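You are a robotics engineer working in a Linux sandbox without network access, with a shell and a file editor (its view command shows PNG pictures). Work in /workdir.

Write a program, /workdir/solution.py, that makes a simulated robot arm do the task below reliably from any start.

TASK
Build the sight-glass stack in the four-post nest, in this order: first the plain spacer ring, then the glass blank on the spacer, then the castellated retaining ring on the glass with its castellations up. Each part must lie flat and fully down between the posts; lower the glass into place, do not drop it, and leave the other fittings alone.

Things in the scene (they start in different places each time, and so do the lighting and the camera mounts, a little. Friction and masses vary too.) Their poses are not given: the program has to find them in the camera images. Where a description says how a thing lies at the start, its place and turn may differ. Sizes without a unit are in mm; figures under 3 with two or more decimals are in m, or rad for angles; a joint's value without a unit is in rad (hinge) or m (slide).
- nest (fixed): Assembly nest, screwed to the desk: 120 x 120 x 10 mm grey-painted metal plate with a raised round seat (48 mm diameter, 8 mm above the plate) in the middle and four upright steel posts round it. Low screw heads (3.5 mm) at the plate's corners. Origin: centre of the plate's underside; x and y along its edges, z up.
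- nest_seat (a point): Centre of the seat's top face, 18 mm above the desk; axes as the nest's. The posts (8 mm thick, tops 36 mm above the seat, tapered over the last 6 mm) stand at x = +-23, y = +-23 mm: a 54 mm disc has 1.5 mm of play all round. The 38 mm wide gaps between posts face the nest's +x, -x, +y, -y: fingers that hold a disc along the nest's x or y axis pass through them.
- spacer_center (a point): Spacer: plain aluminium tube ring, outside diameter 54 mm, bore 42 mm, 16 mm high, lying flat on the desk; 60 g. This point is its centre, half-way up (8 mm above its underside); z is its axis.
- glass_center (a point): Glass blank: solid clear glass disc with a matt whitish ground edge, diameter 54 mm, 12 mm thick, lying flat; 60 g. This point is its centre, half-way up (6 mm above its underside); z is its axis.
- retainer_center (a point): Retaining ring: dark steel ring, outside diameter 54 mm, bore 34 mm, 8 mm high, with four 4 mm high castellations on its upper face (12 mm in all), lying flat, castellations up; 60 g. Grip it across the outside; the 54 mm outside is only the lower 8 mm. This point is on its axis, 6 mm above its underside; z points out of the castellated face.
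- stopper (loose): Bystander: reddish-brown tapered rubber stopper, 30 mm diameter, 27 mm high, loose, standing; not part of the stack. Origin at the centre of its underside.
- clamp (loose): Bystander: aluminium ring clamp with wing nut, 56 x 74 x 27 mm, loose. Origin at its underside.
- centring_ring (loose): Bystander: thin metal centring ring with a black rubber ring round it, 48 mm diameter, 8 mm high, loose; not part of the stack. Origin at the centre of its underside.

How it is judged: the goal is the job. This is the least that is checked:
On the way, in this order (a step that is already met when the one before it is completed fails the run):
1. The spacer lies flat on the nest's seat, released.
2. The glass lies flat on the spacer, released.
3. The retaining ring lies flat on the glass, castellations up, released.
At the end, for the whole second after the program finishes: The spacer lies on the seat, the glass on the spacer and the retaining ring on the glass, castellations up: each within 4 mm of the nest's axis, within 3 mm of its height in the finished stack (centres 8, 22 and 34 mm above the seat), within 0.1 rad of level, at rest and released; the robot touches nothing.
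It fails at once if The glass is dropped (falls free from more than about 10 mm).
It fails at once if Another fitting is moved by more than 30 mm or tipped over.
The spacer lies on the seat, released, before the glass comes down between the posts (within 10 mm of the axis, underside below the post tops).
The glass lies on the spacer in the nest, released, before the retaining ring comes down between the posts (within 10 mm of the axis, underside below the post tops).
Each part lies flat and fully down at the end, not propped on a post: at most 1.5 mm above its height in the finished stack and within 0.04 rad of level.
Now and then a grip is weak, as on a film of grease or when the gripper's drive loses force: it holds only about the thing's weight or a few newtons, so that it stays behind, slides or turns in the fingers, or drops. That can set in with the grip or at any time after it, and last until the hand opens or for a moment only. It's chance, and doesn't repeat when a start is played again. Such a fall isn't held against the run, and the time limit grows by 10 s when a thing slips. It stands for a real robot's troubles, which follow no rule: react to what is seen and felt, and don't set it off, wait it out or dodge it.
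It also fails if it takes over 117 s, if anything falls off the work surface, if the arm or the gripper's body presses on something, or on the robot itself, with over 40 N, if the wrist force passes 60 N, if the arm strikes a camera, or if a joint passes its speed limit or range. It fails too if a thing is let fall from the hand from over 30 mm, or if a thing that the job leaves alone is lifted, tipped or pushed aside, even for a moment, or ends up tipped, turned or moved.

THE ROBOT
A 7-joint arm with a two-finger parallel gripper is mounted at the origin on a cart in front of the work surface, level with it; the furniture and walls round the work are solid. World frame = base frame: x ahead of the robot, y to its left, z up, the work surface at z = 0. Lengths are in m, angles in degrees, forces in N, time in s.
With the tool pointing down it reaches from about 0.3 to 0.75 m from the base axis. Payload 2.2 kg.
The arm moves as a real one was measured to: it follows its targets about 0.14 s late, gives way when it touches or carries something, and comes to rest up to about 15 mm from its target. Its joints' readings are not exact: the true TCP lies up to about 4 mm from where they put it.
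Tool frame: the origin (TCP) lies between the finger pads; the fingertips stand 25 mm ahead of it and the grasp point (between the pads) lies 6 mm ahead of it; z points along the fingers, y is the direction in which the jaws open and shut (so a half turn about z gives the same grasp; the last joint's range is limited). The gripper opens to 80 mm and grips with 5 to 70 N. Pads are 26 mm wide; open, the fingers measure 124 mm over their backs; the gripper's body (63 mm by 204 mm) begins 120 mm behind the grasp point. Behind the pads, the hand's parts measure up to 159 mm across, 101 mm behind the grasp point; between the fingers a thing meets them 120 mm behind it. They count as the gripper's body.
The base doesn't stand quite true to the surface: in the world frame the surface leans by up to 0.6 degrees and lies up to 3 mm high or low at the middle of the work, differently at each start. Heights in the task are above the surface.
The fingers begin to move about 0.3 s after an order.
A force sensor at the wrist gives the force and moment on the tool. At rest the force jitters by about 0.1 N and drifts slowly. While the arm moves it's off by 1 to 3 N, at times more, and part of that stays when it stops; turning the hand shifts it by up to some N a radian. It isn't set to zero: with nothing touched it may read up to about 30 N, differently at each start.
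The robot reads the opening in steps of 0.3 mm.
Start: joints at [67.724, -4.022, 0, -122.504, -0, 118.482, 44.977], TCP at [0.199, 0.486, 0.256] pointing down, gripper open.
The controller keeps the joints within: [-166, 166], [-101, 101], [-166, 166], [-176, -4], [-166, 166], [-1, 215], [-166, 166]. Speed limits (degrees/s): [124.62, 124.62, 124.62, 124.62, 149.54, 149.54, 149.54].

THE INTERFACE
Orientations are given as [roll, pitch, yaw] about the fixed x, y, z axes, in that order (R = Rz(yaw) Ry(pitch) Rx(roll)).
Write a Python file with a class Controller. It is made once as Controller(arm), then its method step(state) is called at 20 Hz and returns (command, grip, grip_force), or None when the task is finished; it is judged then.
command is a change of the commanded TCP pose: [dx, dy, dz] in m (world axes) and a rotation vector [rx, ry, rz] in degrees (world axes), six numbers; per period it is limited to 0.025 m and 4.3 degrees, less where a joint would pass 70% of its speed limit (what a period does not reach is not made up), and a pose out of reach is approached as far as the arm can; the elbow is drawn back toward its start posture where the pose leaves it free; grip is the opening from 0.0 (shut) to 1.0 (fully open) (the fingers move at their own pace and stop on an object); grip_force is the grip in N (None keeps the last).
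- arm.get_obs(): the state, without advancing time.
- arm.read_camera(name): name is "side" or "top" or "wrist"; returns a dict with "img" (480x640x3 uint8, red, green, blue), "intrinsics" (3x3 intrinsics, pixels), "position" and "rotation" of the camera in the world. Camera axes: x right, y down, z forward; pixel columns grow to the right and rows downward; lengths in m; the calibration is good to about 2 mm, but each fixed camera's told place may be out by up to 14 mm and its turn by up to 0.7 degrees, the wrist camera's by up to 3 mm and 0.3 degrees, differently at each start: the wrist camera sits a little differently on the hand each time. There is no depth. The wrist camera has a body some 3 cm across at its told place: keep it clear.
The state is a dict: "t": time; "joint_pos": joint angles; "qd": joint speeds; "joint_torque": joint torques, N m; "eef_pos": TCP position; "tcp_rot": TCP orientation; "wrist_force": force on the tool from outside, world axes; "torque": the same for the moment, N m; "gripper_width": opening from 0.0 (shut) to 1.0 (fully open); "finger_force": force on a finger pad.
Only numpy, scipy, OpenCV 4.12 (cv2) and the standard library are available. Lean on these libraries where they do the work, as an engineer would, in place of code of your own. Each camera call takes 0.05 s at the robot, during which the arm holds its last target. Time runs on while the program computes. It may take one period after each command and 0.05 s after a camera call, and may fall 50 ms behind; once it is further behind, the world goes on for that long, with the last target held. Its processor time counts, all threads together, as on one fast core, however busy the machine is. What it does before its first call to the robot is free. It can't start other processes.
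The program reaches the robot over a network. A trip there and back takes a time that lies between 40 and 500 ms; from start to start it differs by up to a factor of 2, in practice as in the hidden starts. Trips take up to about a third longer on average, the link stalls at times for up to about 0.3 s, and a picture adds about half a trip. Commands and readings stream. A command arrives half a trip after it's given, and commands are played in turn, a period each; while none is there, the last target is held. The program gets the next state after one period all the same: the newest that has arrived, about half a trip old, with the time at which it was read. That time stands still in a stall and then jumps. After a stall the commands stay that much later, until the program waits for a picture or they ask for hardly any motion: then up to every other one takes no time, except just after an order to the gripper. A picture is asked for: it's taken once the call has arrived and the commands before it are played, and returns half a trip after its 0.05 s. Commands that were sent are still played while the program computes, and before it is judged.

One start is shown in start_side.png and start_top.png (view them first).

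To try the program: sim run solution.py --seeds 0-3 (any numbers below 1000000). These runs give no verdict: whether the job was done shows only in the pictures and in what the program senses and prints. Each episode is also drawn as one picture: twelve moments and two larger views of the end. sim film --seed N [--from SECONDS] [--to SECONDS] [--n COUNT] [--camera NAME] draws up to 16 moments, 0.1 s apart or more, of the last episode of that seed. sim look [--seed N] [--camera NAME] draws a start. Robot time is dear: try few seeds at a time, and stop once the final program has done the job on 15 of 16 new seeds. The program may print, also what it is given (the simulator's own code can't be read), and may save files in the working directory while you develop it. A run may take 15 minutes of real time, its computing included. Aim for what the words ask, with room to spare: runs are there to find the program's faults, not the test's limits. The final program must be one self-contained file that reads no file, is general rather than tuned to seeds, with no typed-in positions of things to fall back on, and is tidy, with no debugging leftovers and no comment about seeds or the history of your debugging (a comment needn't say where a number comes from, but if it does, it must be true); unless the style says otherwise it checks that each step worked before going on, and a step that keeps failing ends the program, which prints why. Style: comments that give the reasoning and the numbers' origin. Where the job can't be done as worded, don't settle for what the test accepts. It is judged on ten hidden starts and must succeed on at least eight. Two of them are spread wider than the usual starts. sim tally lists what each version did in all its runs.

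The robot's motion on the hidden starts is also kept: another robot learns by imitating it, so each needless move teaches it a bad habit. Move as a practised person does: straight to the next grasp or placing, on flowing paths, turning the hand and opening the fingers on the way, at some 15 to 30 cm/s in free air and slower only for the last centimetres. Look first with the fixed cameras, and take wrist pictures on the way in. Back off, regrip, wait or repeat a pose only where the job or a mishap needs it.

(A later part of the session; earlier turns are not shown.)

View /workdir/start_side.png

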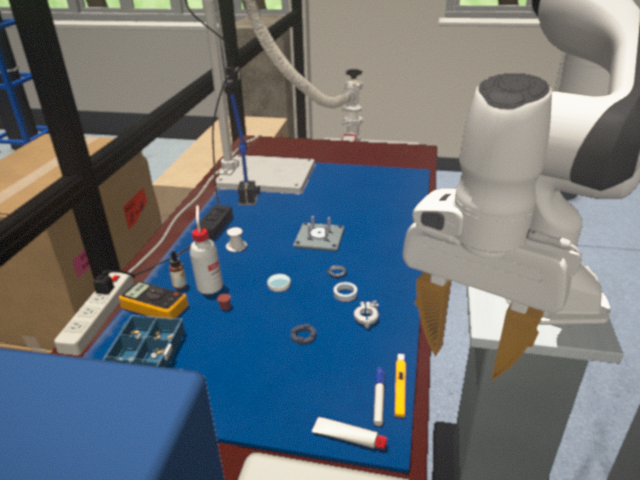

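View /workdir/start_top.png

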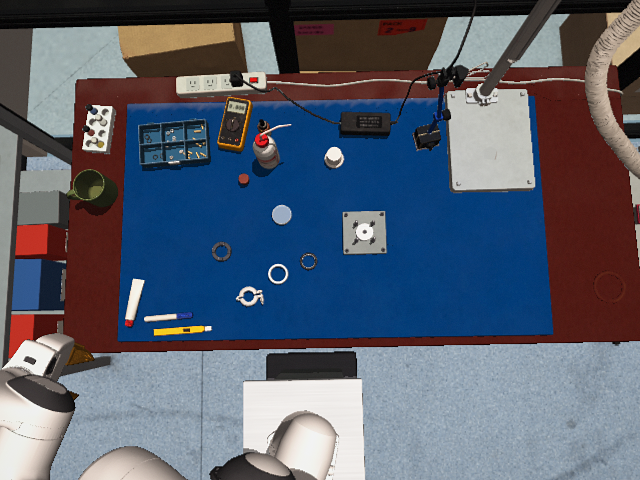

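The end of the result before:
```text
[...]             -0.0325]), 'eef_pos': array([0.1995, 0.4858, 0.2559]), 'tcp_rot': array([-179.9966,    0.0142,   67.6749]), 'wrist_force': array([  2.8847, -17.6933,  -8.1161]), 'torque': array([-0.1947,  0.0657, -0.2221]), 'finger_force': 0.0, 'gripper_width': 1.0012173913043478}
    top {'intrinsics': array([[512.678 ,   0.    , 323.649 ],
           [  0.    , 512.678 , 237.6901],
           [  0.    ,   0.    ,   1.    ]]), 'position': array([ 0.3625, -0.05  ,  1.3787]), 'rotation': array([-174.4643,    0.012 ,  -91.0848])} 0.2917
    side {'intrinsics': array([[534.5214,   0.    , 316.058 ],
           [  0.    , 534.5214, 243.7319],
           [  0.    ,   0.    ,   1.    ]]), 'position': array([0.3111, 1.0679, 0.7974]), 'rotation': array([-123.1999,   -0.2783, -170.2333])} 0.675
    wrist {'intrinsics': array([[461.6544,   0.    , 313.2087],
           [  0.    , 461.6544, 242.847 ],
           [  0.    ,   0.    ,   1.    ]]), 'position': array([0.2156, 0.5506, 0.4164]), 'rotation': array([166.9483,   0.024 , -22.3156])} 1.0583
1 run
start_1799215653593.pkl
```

```bash
cd /workdir; cat > probe1.py <<'E'
import numpy as np, pickle, time
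from scipy.spatial.transform import Rotation as Ro
def R(e): return Ro.from_euler('xyz',e,degrees=True)
class Controller:
    def __init__(s,arm):
        s.arm=arm; s.g=s.run(); s.log=[]; s.pics=[]; s.grip=1.0; s.f=30
    def pic(s,c='wrist'):
        d=s.arm.read_camera(c); d['cam']=c; d['st']=s.arm.get_obs(); d['cmd']=s.p.copy(); s.pics.append(d); return d
    def loc(s,d,u,v,z):
        r=R(d['rotation']).apply(np.linalg.solve(d['intrinsics'],[u,v,1.])); return d['position']+r*(z-d['position'][2])/r[2]
    def move(s,p,yaw,T):
        p0,y0=s.p.copy(),s.yaw; n=int(T*20)
        for i in range(1,n+1):
            u=i/n; u=u**3*(10-15*u+6*u*u)
            q=p0+(np.array(p)-p0)*u; y=y0+(yaw-y0)*u
            c=np.r_[q-s.p,0,0,y-s.yaw]; s.p,s.yaw=q,y
            yield c
    def wait(s,T):
        for i in range(int(T*20)): yield np.zeros(6)
    def run(s):
        s.p=s.st['eef_pos'].copy(); s.yaw=s.st['tcp_rot'][2]
        d=s.pic('top'); s.pic('side'); s.pic()
        P=[s.loc(d,317,257,.016),s.loc(d,216,210,.012),s.loc(d,295,161,.01),s.loc(d,358,193,.018)]
        print(P)
        for k,yaw in ((1,30),(2,0),(3,-30),(0,0)):
            p=P[k].copy(); p[2]=.17
            yield from s.move(p,yaw,2.5 if k==1 else 1.5); s.pic(); yield from s.wait(1); s.pic()
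            p[2]=.11
            yield from s.move(p,yaw,.8); yield from s.wait(1); s.pic()
        for dp in ([.002,0,0],[.002,0,0],[.002,0,0],[-.002,0,0],[-.002,0,0],[-.002,0,0],[0,.002,0],[0,.002,0],[0,.002,0],[0,-.002,0],[0,-.002,0],[0,-.002,0]):
            yield from s.move(s.p+dp,0,.2); yield from s.wait(.8)
        s.grip=54/80; yield from s.wait(1.2); s.pic()
        s.grip=0; yield from s.wait(1.5); s.pic()
        p=s.p+[0,-.08,-.05]
        yield from s.move(p,0,1); yield from s.wait(1); s.pic()
        f0=s.st['wrist_force'][2]
        while s.st['wrist_force'][2]-f0<8 and s.p[2]>-.01:
            s.p=s.p+[0,0,-.00075]; yield np.array([0,0,-.00075,0,0,0])
        yield from s.wait(1); s.pic()
        yield from s.move(s.p+[0,0,.04],0,2); yield from s.wait(1)
    def step(s,st):
        s.st=st
        c=next(s.g,None)
        if c is None:
            pickle.dump((s.log,s.pics),open('/workdir/d/p1.pkl','wb')); return None
        s.log.append((st,s.p.copy(),s.yaw,s.grip))
        return c,s.grip,s.f
E
sim run probe1.py --seeds 1; python3 -c "import matplotlib; print(matplotlib.__version__)"
```

```text
seed 1: ran (52.16 s)
  peaks (forces smoothed over 0.04 s; joint_speed as a share of its limit): {'wrist_N': 13.94, 'joint_speed': 0.36}
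  printed:
    [array([ 0.44329283, -0.03352636,  0.016     ]), array([0.57534023, 0.23617695, 0.012     ]), array([0.7062949 , 0.02178834, 0.01      ]), array([ 0.61334596, -0.14683506,  0.018     ])]
seed 1 drawn, picture: /workdir/pics/film_2_1.png
1 run
Traceback (most recent call last):
  File "<string>", line 1, in <module>
    import matplotlib; print(matplotlib.__version__)
    ^^^^^^^^^^^^^^^^^
ModuleNotFoundError: No module named 'matplotlib'
```

```bash
cd /workdir; cat > an1.py <<'E'
import pickle,numpy as np,cv2
np.set_printoptions(precision=2,suppress=True,linewidth=200)
log,pics=pickle.load(open('d/p1.pkl','rb'))
for i,(st,p,y,g) in enumerate(log):
    if i%5==0: print(i,'%.2f'%st['t'],p*1000,(st['eef_pos']-p)*1000,'%.1f'%y,(st['tcp_rot']-[180,0,y]+180)%360-180,st['wrist_force'],'%.1f %.1f'%(st['gripper_width']*80,st['finger_force']))
w=[p['img'][:,:,::-1] for p in pics[3:]]
print(len(w))
while len(w)%3: w.append(w[0]*0)
cv2.imwrite('m.png',np.vstack([np.hstack(w[i:i+3]) for i in range(0,9,3)]))
cv2.imwrite('m2.png',np.vstack([np.hstack(w[i:i+3]) for i in range(9,len(w),3)]))
E
python3 an1.py
```

View /workdir/m.png

View /workdir/m2.png

View /workdir/pics/film_2_1.png

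```text
0 0.00 [199.52 485.8  255.92] [-0.03  0.02  0.01] 67.7 [0.   0.01 0.  ] [  2.88 -17.69  -8.12] 80.1 0.0
5 1.37 [204.87 482.24 254.7 ] [-5.38  3.58  1.23] 67.1 [0.   0.01 0.54] [  2.72 -17.74  -8.05] 80.1 0.0
10 1.62 [227.47 467.24 249.53] [-27.37  18.33   6.4 ] 64.9 [0.01 0.01 2.73] [  2.51 -16.94  -8.31] 80.1 0.0
15 1.87 [271.1  438.25 239.56] [-64.49  43.48  15.19] 60.5 [0.06 0.16 6.28] [  1.78 -16.87  -5.99] 80.1 0.0
20 2.12 [331.99 397.81 225.63] [-99.62  67.85  22.26] 54.4 [0.19 0.53 9.22] [  1.31 -16.54  -8.54] 80.1 0.0
25 2.33 [401.5  351.65 209.75] [-129.64   88.77   29.22] 47.4 [ 0.37  0.52 12.19] [  2.48 -17.31  -7.25] 80.1 0.0
30 2.60 [468.79 306.95 194.36] [-129.39   85.45   31.85] 40.7 [ 0.53  0.2  12.14] [  0.53 -16.83  -6.81] 80.1 0.0
35 2.86 [523.61 270.54 181.83] [-115.88   67.83   25.64] 35.2 [ 0.07  0.03 10.65] [  1.96 -18.    -9.46] 80.1 0.0
40 3.08 [558.91 247.09 173.76] [-95.37  49.57  20.76] 31.6 [-0.55  0.1   8.58] [ -0.12 -19.09  -9.69] 80.1 0.0
45 3.36 [573.64 237.31 170.39] [-53.09  22.24  10.93] 30.2 [-0.67  0.1   4.26] [ -2.06 -19.23  -8.56] 80.1 0.0
50 3.60 [575.34 236.18 170.  ] [-20.26   2.76   1.98] 30.0 [-0.97 -0.06  1.17] [ -0.36 -19.24  -9.74] 80.1 0.0
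55 4.27 [575.34 236.18 170.  ] [-2.85 -2.86 -2.17] 30.0 [-0.97 -0.23 -0.02] [ -0.87 -18.78  -8.09] 80.1 0.0
60 4.55 [575.34 236.18 170.  ] [-3.06 -2.3  -2.35] 30.0 [-0.87 -0.23  0.01] [ -0.6  -18.74  -8.01] 80.1 0.0
65 4.78 [575.34 236.18 170.  ] [-3.23 -1.43 -2.73] 30.0 [-0.56 -0.25  0.  ] [ -0.81 -18.8   -8.25] 80.1 0.0
70 5.03 [575.34 236.18 169.87] [-3.32 -0.57 -2.87] 30.0 [-0.25 -0.28 -0.  ] [ -0.9  -19.13  -7.97] 80.1 0.0
75 5.72 [575.34 236.18 153.49] [-3.55  1.03 13.13] 30.0 [ 0.27 -0.34 -0.  ] [ -0.89 -18.92  -7.94] 80.1 0.0
80 5.98 [575.34 236.18 120.8 ] [-3.89  1.58 45.41] 30.0 [ 0.37 -0.32  0.03] [ -1.55 -19.24  -7.75] 80.1 0.0
85 6.23 [575.34 236.18 110.  ] [-2.95  1.78 41.45] 30.0 [0.41 0.01 0.02] [ -1.2  -17.67  -7.13] 80.1 0.0
90 6.47 [575.34 236.18 110.  ] [-1.51  1.34  8.4 ] 30.0 [0.17 0.35 0.02] [ -0.13 -19.18  -9.64] 80.1 0.0
95 6.71 [575.34 236.18 110.  ] [-1.36  1.66 -3.45] 30.0 [0.23 0.54 0.03] [ -1.11 -19.07  -8.  ] 80.1 0.0
100 6.98 [575.34 236.18 110.  ] [-1.12  2.09 -3.6 ] 30.0 [0.39 0.45 0.05] [ -0.69 -18.81  -8.18] 80.1 0.0
105 7.24 [575.34 236.18 110.  ] [-1.1   2.08 -3.81] 30.0 [0.44 0.45 0.19] [ -0.59 -18.9   -8.21] 80.1 0.0
110 7.93 [579.99 228.57 112.13] [-5.7   9.61 -6.25] 28.9 [0.5  0.44 1.47] [ -0.56 -18.81  -7.8 ] 80.1 0.0
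115 8.22 [602.82 191.18 122.59] [-28.36  46.55 -16.74] 23.7 [0.5  0.44 6.68] [ -1.02 -18.53  -7.99] 80.1 0.0
120 8.46 [640.82 128.98 140.  ] [-60.6   97.73 -33.09] 15.0 [ 0.48  0.31 13.82] [ -1.24 -17.68  -9.11] 80.1 0.0
125 8.70 [678.81  66.78 157.41] [-74.61 118.51 -38.21] 6.3 [ 0.05 -0.22 17.36] [ -1.41 -18.22  -9.96] 80.1 0.0
130 8.97 [701.65  29.4  167.87] [-65.09  91.17 -25.54] 1.1 [-0.64 -0.29 14.59] [ -3.73 -19.56  -8.7 ] 80.1 0.0
135 9.20 [706.29  21.79 170.  ] [-38.5   42.33 -11.1 ] 0.0 [-0.79 -0.33  8.13] [ -1.68 -18.32  -6.42] 80.1 0.0
140 9.93 [706.29  21.79 170.  ] [-4.02 -1.84 -2.61] 0.0 [-0.9  -0.26  1.14] [ -4.05 -17.88  -8.12] 80.1 0.0
145 10.16 [706.29  21.79 170.  ] [-3.91 -1.34 -2.42] 0.0 [-0.86 -0.27  1.11] [ -3.91 -18.31  -7.84] 80.1 0.0
150 10.43 [706.29  21.79 170.  ] [-3.86  0.31 -2.77] 0.0 [-0.46 -0.25  1.01] [ -3.65 -18.11  -7.63] 80.1 0.0
155 10.68 [706.29  21.79 170.  ] [-3.71  1.45 -3.  ] 0.0 [-0.06 -0.24  0.9 ] [ -3.89 -18.44  -8.08] 80.1 0.0
160 11.30 [706.29  21.79 159.2 ] [-3.47  2.99  7.56] 0.0 [ 0.44 -0.23  0.78] [ -3.68 -18.09  -8.4 ] 80.1 0.0
165 11.62 [706.29  21.79 126.51] [-3.59  3.2  39.81] 0.0 [ 0.42 -0.19  0.79] [ -3.79 -18.38  -7.98] 80.1 0.0
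170 11.86 [706.29  21.79 110.13] [-3.27  3.2  43.45] 0.0 [0.42 0.19 0.77] [ -4.52 -17.85  -6.3 ] 80.1 0.0
175 12.10 [706.29  21.79 110.  ] [-1.14  2.62 12.02] 0.0 [0.31 0.36 0.75] [ -2.23 -17.06 -10.15] 80.1 0.0
180 12.33 [706.29  21.79 110.  ] [-0.61  2.57 -2.73] 0.0 [0.25 0.49 0.75] [ -3.31 -18.53  -8.47] 80.1 0.0
185 12.57 [706.29  21.79 110.  ] [-0.29  2.61 -3.12] 0.0 [0.26 0.44 0.74] [ -3.74 -18.    -7.48] 80.1 0.0
190 12.87 [706.29  21.79 110.  ] [-0.25  2.57 -3.28] 0.0 [0.26 0.43 0.74] [ -3.83 -18.04  -7.77] 80.1 0.0
195 13.58 [704.51  18.55 111.15] [ 1.55  5.85 -4.67] -0.6 [0.29 0.44 1.31] [ -4.03 -18.12  -7.68] 80.1 0.0
200 13.81 [691.14  -5.71 119.78] [ 14.93  30.11 -13.31] -4.9 [0.28 0.44 5.62] [ -3.68 -18.06  -7.84] 80.1 0.0
205 14.08 [665.61 -52.02 136.26] [ 40.56  69.63 -29.54] -13.1 [ 0.26  0.39 12.33] [ -2.66 -17.27  -8.19] 80.1 0.0
210 14.32 [ 637.66 -102.72  154.3 ] [ 59.52  90.72 -40.83] -22.2 [ 0.01  0.36 16.48] [ -4.   -16.24  -7.95] 80.1 0.0
215 14.58 [ 618.73 -137.07  166.52] [ 51.56  66.3  -31.93] -28.3 [-0.68  0.34 13.66] [ -5.81 -15.31  -8.57] 80.1 0.0
220 14.78 [ 613.38 -146.78  169.98] [ 34.15  35.44 -19.74] -30.0 [-0.92  0.21  8.86] [ -3.88 -16.9   -8.5 ] 80.1 0.0
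225 15.50 [ 613.35 -146.84  170.  ] [ 5.06 -2.71 -5.5 ] -30.0 [-0.75  0.31  1.08] [ -5.63 -15.86  -8.24] 80.1 0.0
230 15.74 [ 613.35 -146.84  170.  ] [ 5.09 -2.41 -5.55] -30.0 [-0.75  0.32  1.05] [ -5.84 -15.52  -8.31] 80.1 0.0
235 15.97 [ 613.35 -146.84  170.  ] [ 5.37 -1.04 -5.71] -30.0 [-0.66  0.35  1.03] [ -5.91 -15.91  -8.05] 80.1 0.0
240 16.19 [ 613.35 -146.84  170.  ] [ 5.44 -0.45 -6.  ] -30.0 [-0.48  0.43  0.97] [ -6.01 -16.04  -8.03] 80.1 0.0
245 16.95 [ 613.35 -146.84  163.79] [ 5.6   0.88 -0.33] -30.0 [-0.03  0.61  0.83] [ -6.24 -16.13  -7.88] 80.1 0.0
250 17.19 [ 613.35 -146.84  133.04] [ 5.66  1.13 30.4 ] -30.0 [0.   0.62 0.83] [ -6.09 -15.6   -8.16] 80.1 0.0
255 17.44 [ 613.35 -146.84  110.96] [ 4.05  1.9  45.4 ] -30.0 [0.19 0.41 0.8 ] [ -5.98 -16.    -7.1 ] 80.1 0.0
260 17.68 [ 613.35 -146.84  110.  ] [ 0.25  2.7  21.27] -30.0 [0.2  0.3  0.77] [ -6.37 -16.02  -7.99] 80.1 0.0
265 17.94 [ 613.35 -146.84  110.  ] [-0.63  2.91 -2.43] -30.0 [0.06 0.59 0.78] [ -5.35 -15.54  -8.67] 80.1 0.0
270 18.20 [ 613.35 -146.84  110.  ] [-0.21  3.15 -3.25] -30.0 [0.19 0.57 0.75] [ -5.82 -15.9   -7.87] 80.1 0.0
275 18.42 [ 613.35 -146.84  110.  ] [-0.11  3.44 -3.33] -30.0 [0.28 0.6  0.72] [ -6.14 -16.05  -7.95] 80.1 0.0
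280 19.13 [ 611.89 -145.87  110.51] [ 1.37  2.54 -4.  ] -29.7 [0.31 0.61 0.45] [ -5.87 -16.02  -7.91] 80.1 0.0
285 19.37 [ 592.62 -133.03  117.31] [ 20.64 -10.27 -10.81] -26.3 [ 0.31  0.61 -2.94] [ -5.99 -16.34  -8.  ] 80.1 0.0
290 19.64 [ 549.33 -104.18  132.59] [ 63.68 -37.44 -26.37] -18.7 [  0.18   0.61 -10.16] [ -6.17 -17.08  -7.55] 80.1 0.0
295 19.87 [497.27 -69.5  150.95] [104.34 -60.75 -42.73] -9.5 [  0.05   0.76 -17.09] [ -4.65 -16.89  -8.55] 80.1 0.0
300 20.11 [458.04 -43.35 164.8 ] [109.13 -60.77 -42.64] -2.6 [  0.39   1.09 -17.2 ] [ -5.91 -16.42  -8.93] 80.1 0.0
305 20.38 [443.75 -33.83 169.84] [ 66.18 -32.4  -23.27] -0.1 [  0.72   1.18 -10.02] [ -3.63 -18.67  -7.41] 80.1 0.0
310 21.02 [443.29 -33.53 170.  ] [ 5.23 -0.36 -4.02] 0.0 [ 0.18  0.42 -0.94] [ -3.65 -18.01  -8.11] 80.1 0.0
315 21.34 [443.29 -33.53 170.  ] [ 5.04 -0.34 -4.18] 0.0 [ 0.19  0.44 -0.86] [ -3.74 -18.    -8.3 ] 80.1 0.0
320 21.58 [443.29 -33.53 170.  ] [ 5.04 -0.34 -4.18] 0.0 [ 0.19  0.44 -0.86] [ -3.49 -18.04  -8.2 ] 80.1 0.0
325 21.81 [443.29 -33.53 170.  ] [ 5.04 -0.33 -4.18] 0.0 [ 0.19  0.44 -0.85] [ -3.57 -18.27  -7.91] 80.1 0.0
330 22.49 [443.29 -33.53 167.07] [ 5.08  0.18 -1.24] 0.0 [ 0.23  0.44 -0.81] [ -3.64 -18.05  -7.9 ] 80.1 0.0
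335 22.77 [443.29 -33.53 140.  ] [ 5.08  0.18 25.83] 0.0 [ 0.23  0.44 -0.81] [ -3.68 -18.06  -7.97] 80.1 0.0
340 22.96 [443.29 -33.53 112.93] [ 3.66  0.3  51.28] 0.0 [ 0.25  0.54 -0.81] [ -3.32 -17.65  -7.04] 80.1 0.0
345 23.26 [443.29 -33.53 110.  ] [-0.5   0.77 29.48] 0.0 [ 0.25 -0.1  -0.81] [ -4.23 -17.41  -7.97] 80.1 0.0
350 23.50 [443.29 -33.53 110.  ] [-2.04  1.21  3.58] 0.0 [ 0.38  0.36 -0.83] [ -3.73 -18.65  -9.33] 80.1 0.0
355 23.77 [443.29 -33.53 110.  ] [-1.88  1.23 -0.88] 0.0 [ 0.42  0.49 -0.84] [ -3.46 -17.98  -7.99] 80.1 0.0
360 24.01 [443.29 -33.53 110.  ] [-1.8   1.35 -0.86] 0.0 [ 0.43  0.47 -0.83] [ -3.77 -17.99  -7.91] 80.1 0.0
365 24.70 [444.29 -33.53 110.  ] [-2.8   1.4  -0.85] 0.0 [ 0.45  0.47 -0.83] [ -3.75 -17.89  -7.99] 80.1 0.0
370 24.95 [445.29 -33.53 110.  ] [-3.8   1.4  -0.85] 0.0 [ 0.45  0.47 -0.83] [ -3.81 -17.94  -8.02] 80.1 0.0
375 25.23 [445.29 -33.53 110.  ] [-3.51  1.46 -0.77] 0.0 [ 0.45  0.42 -0.82] [ -3.9  -18.04  -7.94] 80.1 0.0
380 25.45 [445.29 -33.53 110.  ] [-3.43  1.54 -0.75] 0.0 [ 0.45  0.4  -0.81] [ -3.66 -17.98  -7.94] 80.1 0.0
385 25.65 [446.29 -33.53 110.  ] [-4.44  1.55 -0.75] 0.0 [ 0.46  0.4  -0.81] [ -3.64 -17.82  -8.02] 80.1 0.0
390 25.97 [447.29 -33.53 110.  ] [-5.43  1.57 -0.74] 0.0 [ 0.47  0.4  -0.82] [ -3.7  -17.73  -7.93] 80.1 0.0
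395 26.20 [447.29 -33.53 110.  ] [-5.16  1.64 -0.66] 0.0 [ 0.47  0.35 -0.8 ] [ -3.79 -17.74  -8.11] 80.1 0.0
400 26.46 [447.29 -33.53 110.  ] [-5.07  1.71 -0.64] 0.0 [ 0.47  0.33 -0.8 ] [ -3.67 -18.02  -8.05] 80.1 0.0
405 26.73 [448.29 -33.53 110.  ] [-6.06  1.71 -0.63] 0.0 [ 0.47  0.33 -0.8 ] [ -3.74 -17.91  -8.19] 80.1 0.0
410 26.96 [449.29 -33.53 110.  ] [-7.06  1.72 -0.63] 0.0 [ 0.48  0.33 -0.8 ] [ -3.78 -17.97  -8.17] 80.1 0.0
415 27.23 [449.29 -33.53 110.  ] [-6.82  1.76 -0.51] 0.0 [ 0.48  0.29 -0.79] [ -3.8  -18.03  -8.26] 80.1 0.0
420 27.43 [449.29 -33.53 110.  ] [-6.16  1.82 -0.05] 0.0 [ 0.47  0.23 -0.78] [ -3.93 -17.93  -8.26] 80.1 0.0
425 27.70 [448.29 -33.53 110.  ] [-5.11  1.82 -0.01] 0.0 [ 0.48  0.22 -0.78] [ -3.85 -17.99  -8.37] 80.1 0.0
430 27.95 [447.29 -33.53 110.  ] [-4.11  1.82 -0.01] 0.0 [ 0.48  0.22 -0.78] [ -4.01 -17.94  -8.44] 80.1 0.0
435 28.20 [447.29 -33.53 110.  ] [-4.12  1.74 -0.01] 0.0 [ 0.48  0.22 -0.79] [ -3.88 -17.79  -8.2 ] 80.1 0.0
440 28.45 [447.29 -33.53 110.  ] [-4.12  1.69 -0.01] 0.0 [ 0.48  0.22 -0.8 ] [ -3.85 -17.88  -8.19] 80.1 0.0
445 28.73 [446.29 -33.53 110.  ] [-3.12  1.71 -0.01] 0.0 [ 0.49  0.22 -0.8 ] [ -4.06 -18.02  -8.36] 80.1 0.0
450 28.98 [445.29 -33.53 110.  ] [-2.12  1.72 -0.01] 0.0 [ 0.49  0.22 -0.8 ] [ -3.78 -18.    -8.13] 80.1 0.0
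455 29.23 [445.29 -33.53 110.  ] [-2.13  1.62 -0.01] 0.0 [ 0.49  0.22 -0.81] [ -4.1  -17.72  -8.33] 80.1 0.0
460 29.46 [445.29 -33.53 110.  ] [-2.13  1.58 -0.01] 0.0 [ 0.49  0.22 -0.82] [ -3.67 -17.94  -8.17] 80.1 0.0
465 29.72 [444.29 -33.53 110.  ] [-1.13  1.6  -0.01] 0.0 [ 0.49  0.22 -0.82] [ -3.73 -17.88  -8.25] 80.1 0.0
470 29.94 [443.29 -33.53 110.  ] [-0.13  1.6  -0.01] 0.0 [ 0.49  0.22 -0.82] [ -3.83 -17.9   -8.19] 80.1 0.0
475 30.15 [443.29 -33.53 110.  ] [-0.13  1.55 -0.01] 0.0 [ 0.5   0.22 -0.83] [ -3.96 -17.92  -8.06] 80.1 0.0
480 30.46 [443.29 -33.53 110.  ] [-0.14  1.45 -0.01] 0.0 [ 0.5   0.22 -0.84] [ -3.91 -17.82  -8.33] 80.1 0.0
485 30.72 [443.29 -32.53 110.  ] [-0.14  0.47 -0.01] 0.0 [ 0.5   0.22 -0.84] [ -3.58 -17.7   -8.27] 80.1 0.0
490 30.97 [443.29 -31.53 110.  ] [-0.14 -0.52 -0.01] 0.0 [ 0.5   0.22 -0.84] [ -3.78 -17.8   -8.29] 80.1 0.0
495 31.19 [443.29 -31.53 110.  ] [-0.08  0.28 -0.01] 0.0 [ 0.5   0.22 -0.73] [ -3.74 -17.8   -8.37] 80.1 0.0
500 31.44 [443.29 -31.53 110.  ] [-0.02  1.15 -0.01] 0.0 [ 0.5   0.22 -0.62] [ -3.77 -18.19  -8.19] 80.1 0.0
505 31.72 [443.29 -30.53 110.  ] [-0.02  0.15 -0.01] 0.0 [ 0.5   0.22 -0.62] [ -3.95 -18.26  -8.23] 80.1 0.0
510 31.95 [443.29 -29.53 110.  ] [-0.02 -0.85 -0.01] 0.0 [ 0.5   0.22 -0.62] [ -3.98 -18.19  -8.12] 80.1 0.0
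515 32.19 [443.29 -29.53 110.  ] [ 0.03 -0.1  -0.01] 0.0 [ 0.5   0.22 -0.52] [ -3.97 -18.23  -8.07] 80.1 0.0
520 32.47 [443.29 -29.53 110.  ] [ 0.09  0.77 -0.01] 0.0 [ 0.5   0.22 -0.41] [ -3.98 -18.02  -7.95] 80.1 0.0
525 32.73 [443.29 -28.53 110.  ] [ 0.09 -0.23 -0.  ] 0.0 [ 0.5   0.22 -0.41] [ -3.98 -18.06  -8.04] 80.1 0.0
530 32.98 [443.29 -27.53 110.  ] [ 0.09 -1.23 -0.01] 0.0 [ 0.5   0.22 -0.41] [ -3.99 -18.09  -7.96] 80.1 0.0
535 33.22 [443.29 -27.53 110.  ] [ 0.15 -0.33 -0.01] 0.0 [ 0.5   0.22 -0.3 ] [ -4.04 -18.06  -7.77] 80.1 0.0
540 33.47 [443.29 -27.53 110.  ] [ 0.2   0.44 -0.01] 0.0 [ 0.5   0.22 -0.19] [ -3.84 -18.12  -7.96] 80.1 0.0
545 33.72 [443.29 -28.53 110.  ] [ 0.2   1.44 -0.01] 0.0 [ 0.5   0.22 -0.2 ] [ -3.66 -18.24  -8.06] 80.1 0.0
550 33.96 [443.29 -29.53 110.  ] [ 0.19  2.44 -0.01] 0.0 [ 0.5   0.22 -0.2 ] [ -3.81 -18.19  -8.09] 80.1 0.0
555 34.19 [443.29 -29.53 110.  ] [ 0.16  1.85 -0.01] 0.0 [ 0.5   0.22 -0.27] [ -4.02 -18.26  -8.25] 80.1 0.0
560 34.45 [443.29 -29.53 110.  ] [ 0.12  1.29 -0.01] 0.0 [ 0.51  0.22 -0.35] [ -3.91 -18.04  -8.  ] 80.1 0.0
565 34.71 [443.29 -30.53 110.  ] [ 0.12  2.29 -0.01] 0.0 [ 0.51  0.22 -0.35] [ -4.12 -18.37  -7.89] 80.1 0.0
570 34.95 [443.29 -31.53 110.  ] [ 0.13  3.29 -0.01] 0.0 [ 0.51  0.22 -0.35] [ -3.87 -18.36  -7.98] 80.1 0.0
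575 35.21 [443.29 -31.53 110.  ] [ 0.07  2.4  -0.  ] 0.0 [ 0.52  0.22 -0.47] [ -4.15 -18.18  -8.09] 80.1 0.0
580 35.48 [443.29 -31.53 110.  ] [ 0.03  1.82 -0.  ] 0.0 [ 0.52  0.22 -0.55] [ -3.95 -17.99  -8.03] 80.1 0.0
585 35.70 [443.29 -32.53 110.  ] [ 0.03  2.82 -0.  ] 0.0 [ 0.52  0.22 -0.55] [ -3.98 -18.04  -8.02] 80.1 0.0
590 35.98 [443.29 -33.53 110.  ] [ 0.03  3.82 -0.01] 0.0 [ 0.52  0.22 -0.55] [ -3.84 -17.87  -8.24] 80.1 0.0
595 36.21 [443.29 -33.53 110.  ] [-0.02  3.04 -0.  ] 0.0 [ 0.53  0.22 -0.65] [ -3.81 -18.17  -8.48] 80.1 0.0
600 36.44 [443.29 -33.53 110.  ] [-0.06  2.48 -0.01] 0.0 [ 0.54  0.22 -0.73] [ -4.19 -17.91  -8.02] 80.1 0.0
605 36.70 [443.29 -33.53 110.  ] [-0.06  2.48 -0.01] 0.0 [ 0.54  0.22 -0.73] [ -4.15 -17.8   -7.98] 80.1 0.0
610 36.96 [443.29 -33.53 110.  ] [-0.06  2.48 -0.  ] 0.0 [ 0.54  0.22 -0.73] [ -3.91 -17.77  -7.84] 80.1 0.0
615 37.22 [443.29 -33.53 110.  ] [-0.06  2.48 -0.01] 0.0 [ 0.54  0.22 -0.73] [ -3.89 -18.02  -8.23] 79.6 0.0
620 37.45 [443.29 -33.53 110.  ] [-0.06  2.49 -0.  ] 0.0 [ 0.54  0.22 -0.72] [ -4.04 -17.99  -8.11] 59.5 0.0
625 37.69 [443.29 -33.53 110.  ] [-0.06  2.48 -0.  ] 0.0 [ 0.54  0.22 -0.73] [ -3.81 -18.08  -8.12] 53.9 0.0
630 38.39 [443.29 -33.53 110.  ] [-0.06  2.48 -0.01] 0.0 [ 0.54  0.22 -0.73] [ -3.96 -17.97  -7.87] 53.9 0.0
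635 38.62 [443.29 -33.53 110.  ] [-0.06  2.48 -0.01] 0.0 [ 0.54  0.22 -0.72] [ -4.   -17.97  -8.16] 53.9 0.0
640 38.88 [443.29 -33.53 110.  ] [-0.06  2.48  0.  ] 0.0 [ 0.54  0.21 -0.73] [ -3.84 -17.92  -7.93] 50.0 0.0
645 38.92 [443.29 -33.53 110.  ] [-0.06  2.48 -0.  ] 0.0 [ 0.54  0.22 -0.73] [ -4.06 -17.86  -8.13] 47.1 0.0
650 39.38 [443.29 -33.53 110.  ] [-0.06  2.48 -0.  ] 0.0 [ 0.54  0.22 -0.73] [ -3.74 -17.83  -8.26] 2.1 0.0
655 39.63 [443.29 -33.53 110.  ] [-0.06  2.48 -0.01] 0.0 [ 0.54  0.22 -0.73] [ -3.72 -17.85  -8.04] 0.5 0.0
660 40.33 [443.29 -35.66 108.67] [-0.06  4.61  1.33] 0.0 [ 0.54  0.22 -0.73] [ -4.11 -17.95  -8.13] 0.5 0.0
665 40.58 [443.29 -58.92  94.13] [-0.06 27.88 15.87] 0.0 [ 0.54  0.22 -0.73] [ -4.05 -18.05  -8.17] 0.5 0.0
670 40.83 [443.29 -94.71  71.76] [-0.13 60.4  37.58] 0.0 [ 0.53  0.19 -0.81] [ -3.5  -16.76  -7.64] 0.5 0.0
675 41.08 [ 443.29 -112.84   60.43] [ 0.27 55.95 36.24] 0.0 [ 0.55 -0.12 -0.69] [ -3.22 -16.4   -7.02] 0.5 0.0
680 41.33 [ 443.29 -113.53   60.  ] [-4.01 19.67 12.04] 0.0 [ 0.31  0.01 -0.71] [ -3.28 -18.09  -7.81] 0.5 0.0
685 41.53 [ 443.29 -113.53   60.  ] [-6.73  5.23  0.23] 0.0 [ 0.18  0.33 -0.72] [ -4.14 -18.66  -7.69] 0.5 0.0
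690 41.81 [ 443.29 -113.53   60.  ] [-4.93  4.07 -0.01] 0.0 [ 0.14  0.25 -0.7 ] [ -4.01 -17.89  -7.77] 0.5 0.0
695 42.06 [ 443.29 -113.53   60.  ] [-4.64  4.37  0.11] 0.0 [ 0.14  0.23 -0.66] [ -3.94 -18.    -7.85] 0.5 0.0
700 42.82 [ 443.29 -113.53   57.75] [-4.55  4.82  2.34] 0.0 [ 0.18  0.22 -0.63] [ -3.97 -18.    -7.93] 0.5 0.0
705 43.07 [ 443.29 -113.53   54.  ] [-4.54  4.86  6.08] 0.0 [ 0.18  0.22 -0.62] [ -3.97 -18.16  -7.99] 0.5 0.0
710 43.30 [ 443.29 -113.53   50.25] [-4.4   4.88  9.27] 0.0 [ 0.18  0.2  -0.62] [ -3.86 -17.5   -7.9 ] 0.5 0.0
715 43.57 [ 443.29 -113.53   46.5 ] [-4.31  4.72  9.22] 0.0 [ 0.16  0.21 -0.62] [ -4.19 -18.09  -7.95] 0.5 0.0
720 43.82 [ 443.29 -113.53   42.75] [-4.36  4.65  8.89] 0.0 [ 0.14  0.24 -0.62] [ -3.34 -18.15  -7.98] 0.5 0.0
725 44.07 [ 443.29 -113.53   39.  ] [-4.34  4.57  9.  ] 0.0 [ 0.12  0.24 -0.61] [ -3.97 -18.18  -7.65] 0.5 0.0
730 44.25 [ 443.29 -113.53   35.25] [-4.33  4.53 10.07] 0.0 [ 0.11  0.24 -0.61] [ -4.06 -17.93  -8.16] 0.5 0.0
735 44.55 [ 443.29 -113.53   31.5 ] [-4.39  4.47  9.36] 0.0 [ 0.09  0.25 -0.61] [ -3.6  -17.97  -7.9 ] 0.5 0.0
740 44.81 [ 443.29 -113.53   27.75] [-4.48  4.45  9.49] 0.0 [ 0.08  0.26 -0.61] [ -2.96 -17.97  -8.11] 0.5 0.0
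745 45.07 [ 443.29 -113.53   24.  ] [-4.57  4.42  9.49] 0.0 [ 0.07  0.26 -0.6 ] [ -3.99 -18.05  -7.76] 0.5 0.0
750 45.30 [ 443.29 -113.53   20.25] [-4.72  4.41  9.74] 0.0 [ 0.05  0.26 -0.6 ] [ -3.51 -17.62  -8.03] 0.5 0.0
755 45.58 [ 443.29 -113.53   16.5 ] [-4.75  4.38 10.06] 0.0 [ 0.04  0.24 -0.6 ] [ -5.78 -17.77  -2.34] 0.5 2.6
760 45.80 [ 443.29 -113.53   12.75] [-4.69  4.37 13.83] 0.0 [ 0.05  0.23 -0.61] [ -5.95 -17.63  -3.1 ] 0.5 2.6
765 46.07 [ 443.29 -113.53    9.  ] [-4.67  4.35 17.42] 0.0 [ 0.06  0.22 -0.62] [ -6.78 -17.49  -0.47] 0.5 3.7
770 46.31 [ 443.29 -113.53    8.25] [-4.62  4.33 18.01] 0.0 [ 0.07  0.21 -0.63] [ -8.11 -17.39   2.36] 0.5 5.2
775 46.57 [ 443.29 -113.53    8.25] [-4.58  4.31 17.88] 0.0 [ 0.08  0.19 -0.64] [ -8.63 -17.13   4.8 ] 0.5 6.4
780 46.77 [ 443.29 -113.53    8.25] [-4.58  4.31 17.88] 0.0 [ 0.09  0.19 -0.65] [ -8.7  -17.04   4.93] 0.5 6.4
785 47.00 [ 443.29 -113.53    8.25] [-4.58  4.31 17.87] 0.0 [ 0.1   0.19 -0.65] [ -8.58 -16.94   5.1 ] 0.5 6.5
790 47.76 [ 443.29 -113.53    8.59] [-4.59  4.3  17.53] 0.0 [ 0.12  0.19 -0.67] [ -8.85 -17.15   4.93] 0.5 6.5
795 47.99 [ 443.29 -113.53   11.41] [-4.58  4.3  14.71] 0.0 [ 0.12  0.19 -0.67] [ -8.62 -17.16   4.9 ] 0.5 6.5
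800 48.27 [ 443.29 -113.53   17.66] [-4.58  4.3   8.46] 0.0 [ 0.13  0.18 -0.67] [ -8.66 -17.35   5.04] 0.5 6.5
805 48.52 [ 443.29 -113.53   26.38] [-4.58  4.3  -0.26] 0.0 [ 0.13  0.18 -0.67] [ -8.62 -16.87   5.25] 0.5 6.5
810 48.74 [ 443.29 -113.53   35.55] [-4.47  4.27 -9.35] 0.0 [ 0.13  0.17 -0.68] [ -9.22 -16.99   3.98] 0.5 6.0
815 49.01 [ 443.29 -113.53   42.99] [ -4.47   4.28 -16.35] 0.0 [ 0.16  0.24 -0.68] [ -6.65 -17.74  -2.97] 0.5 2.4
820 49.25 [ 443.29 -113.53   47.19] [ -0.94   3.78 -18.5 ] 0.0 [ 0.11 -0.01 -0.64] [ -3.58 -18.22  -7.93] 0.5 0.0
825 49.48 [ 443.29 -113.53   48.24] [  1.33   3.44 -15.32] 0.0 [ 0.13 -0.01 -0.63] [ -3.74 -18.22  -8.79] 0.5 0.0
830 49.77 [ 443.29 -113.53   48.25] [ 1.89  3.37 -9.48] 0.0 [ 0.16 -0.08 -0.64] [ -3.98 -18.6   -8.01] 0.5 0.0
835 50.02 [ 443.29 -113.53   48.25] [ 2.02  3.37 -8.18] 0.0 [ 0.16 -0.1  -0.65] [ -3.94 -18.1   -8.14] 0.5 0.0
840 50.27 [ 443.29 -113.53   48.25] [ 1.98  3.39 -8.2 ] 0.0 [ 0.17 -0.09 -0.65] [ -3.95 -18.35  -8.2 ] 0.5 0.0
845 50.52 [ 443.29 -113.53   48.25] [ 1.98  3.4  -8.2 ] 0.0 [ 0.17 -0.09 -0.65] [ -3.93 -18.3   -7.99] 0.5 0.0
16
```

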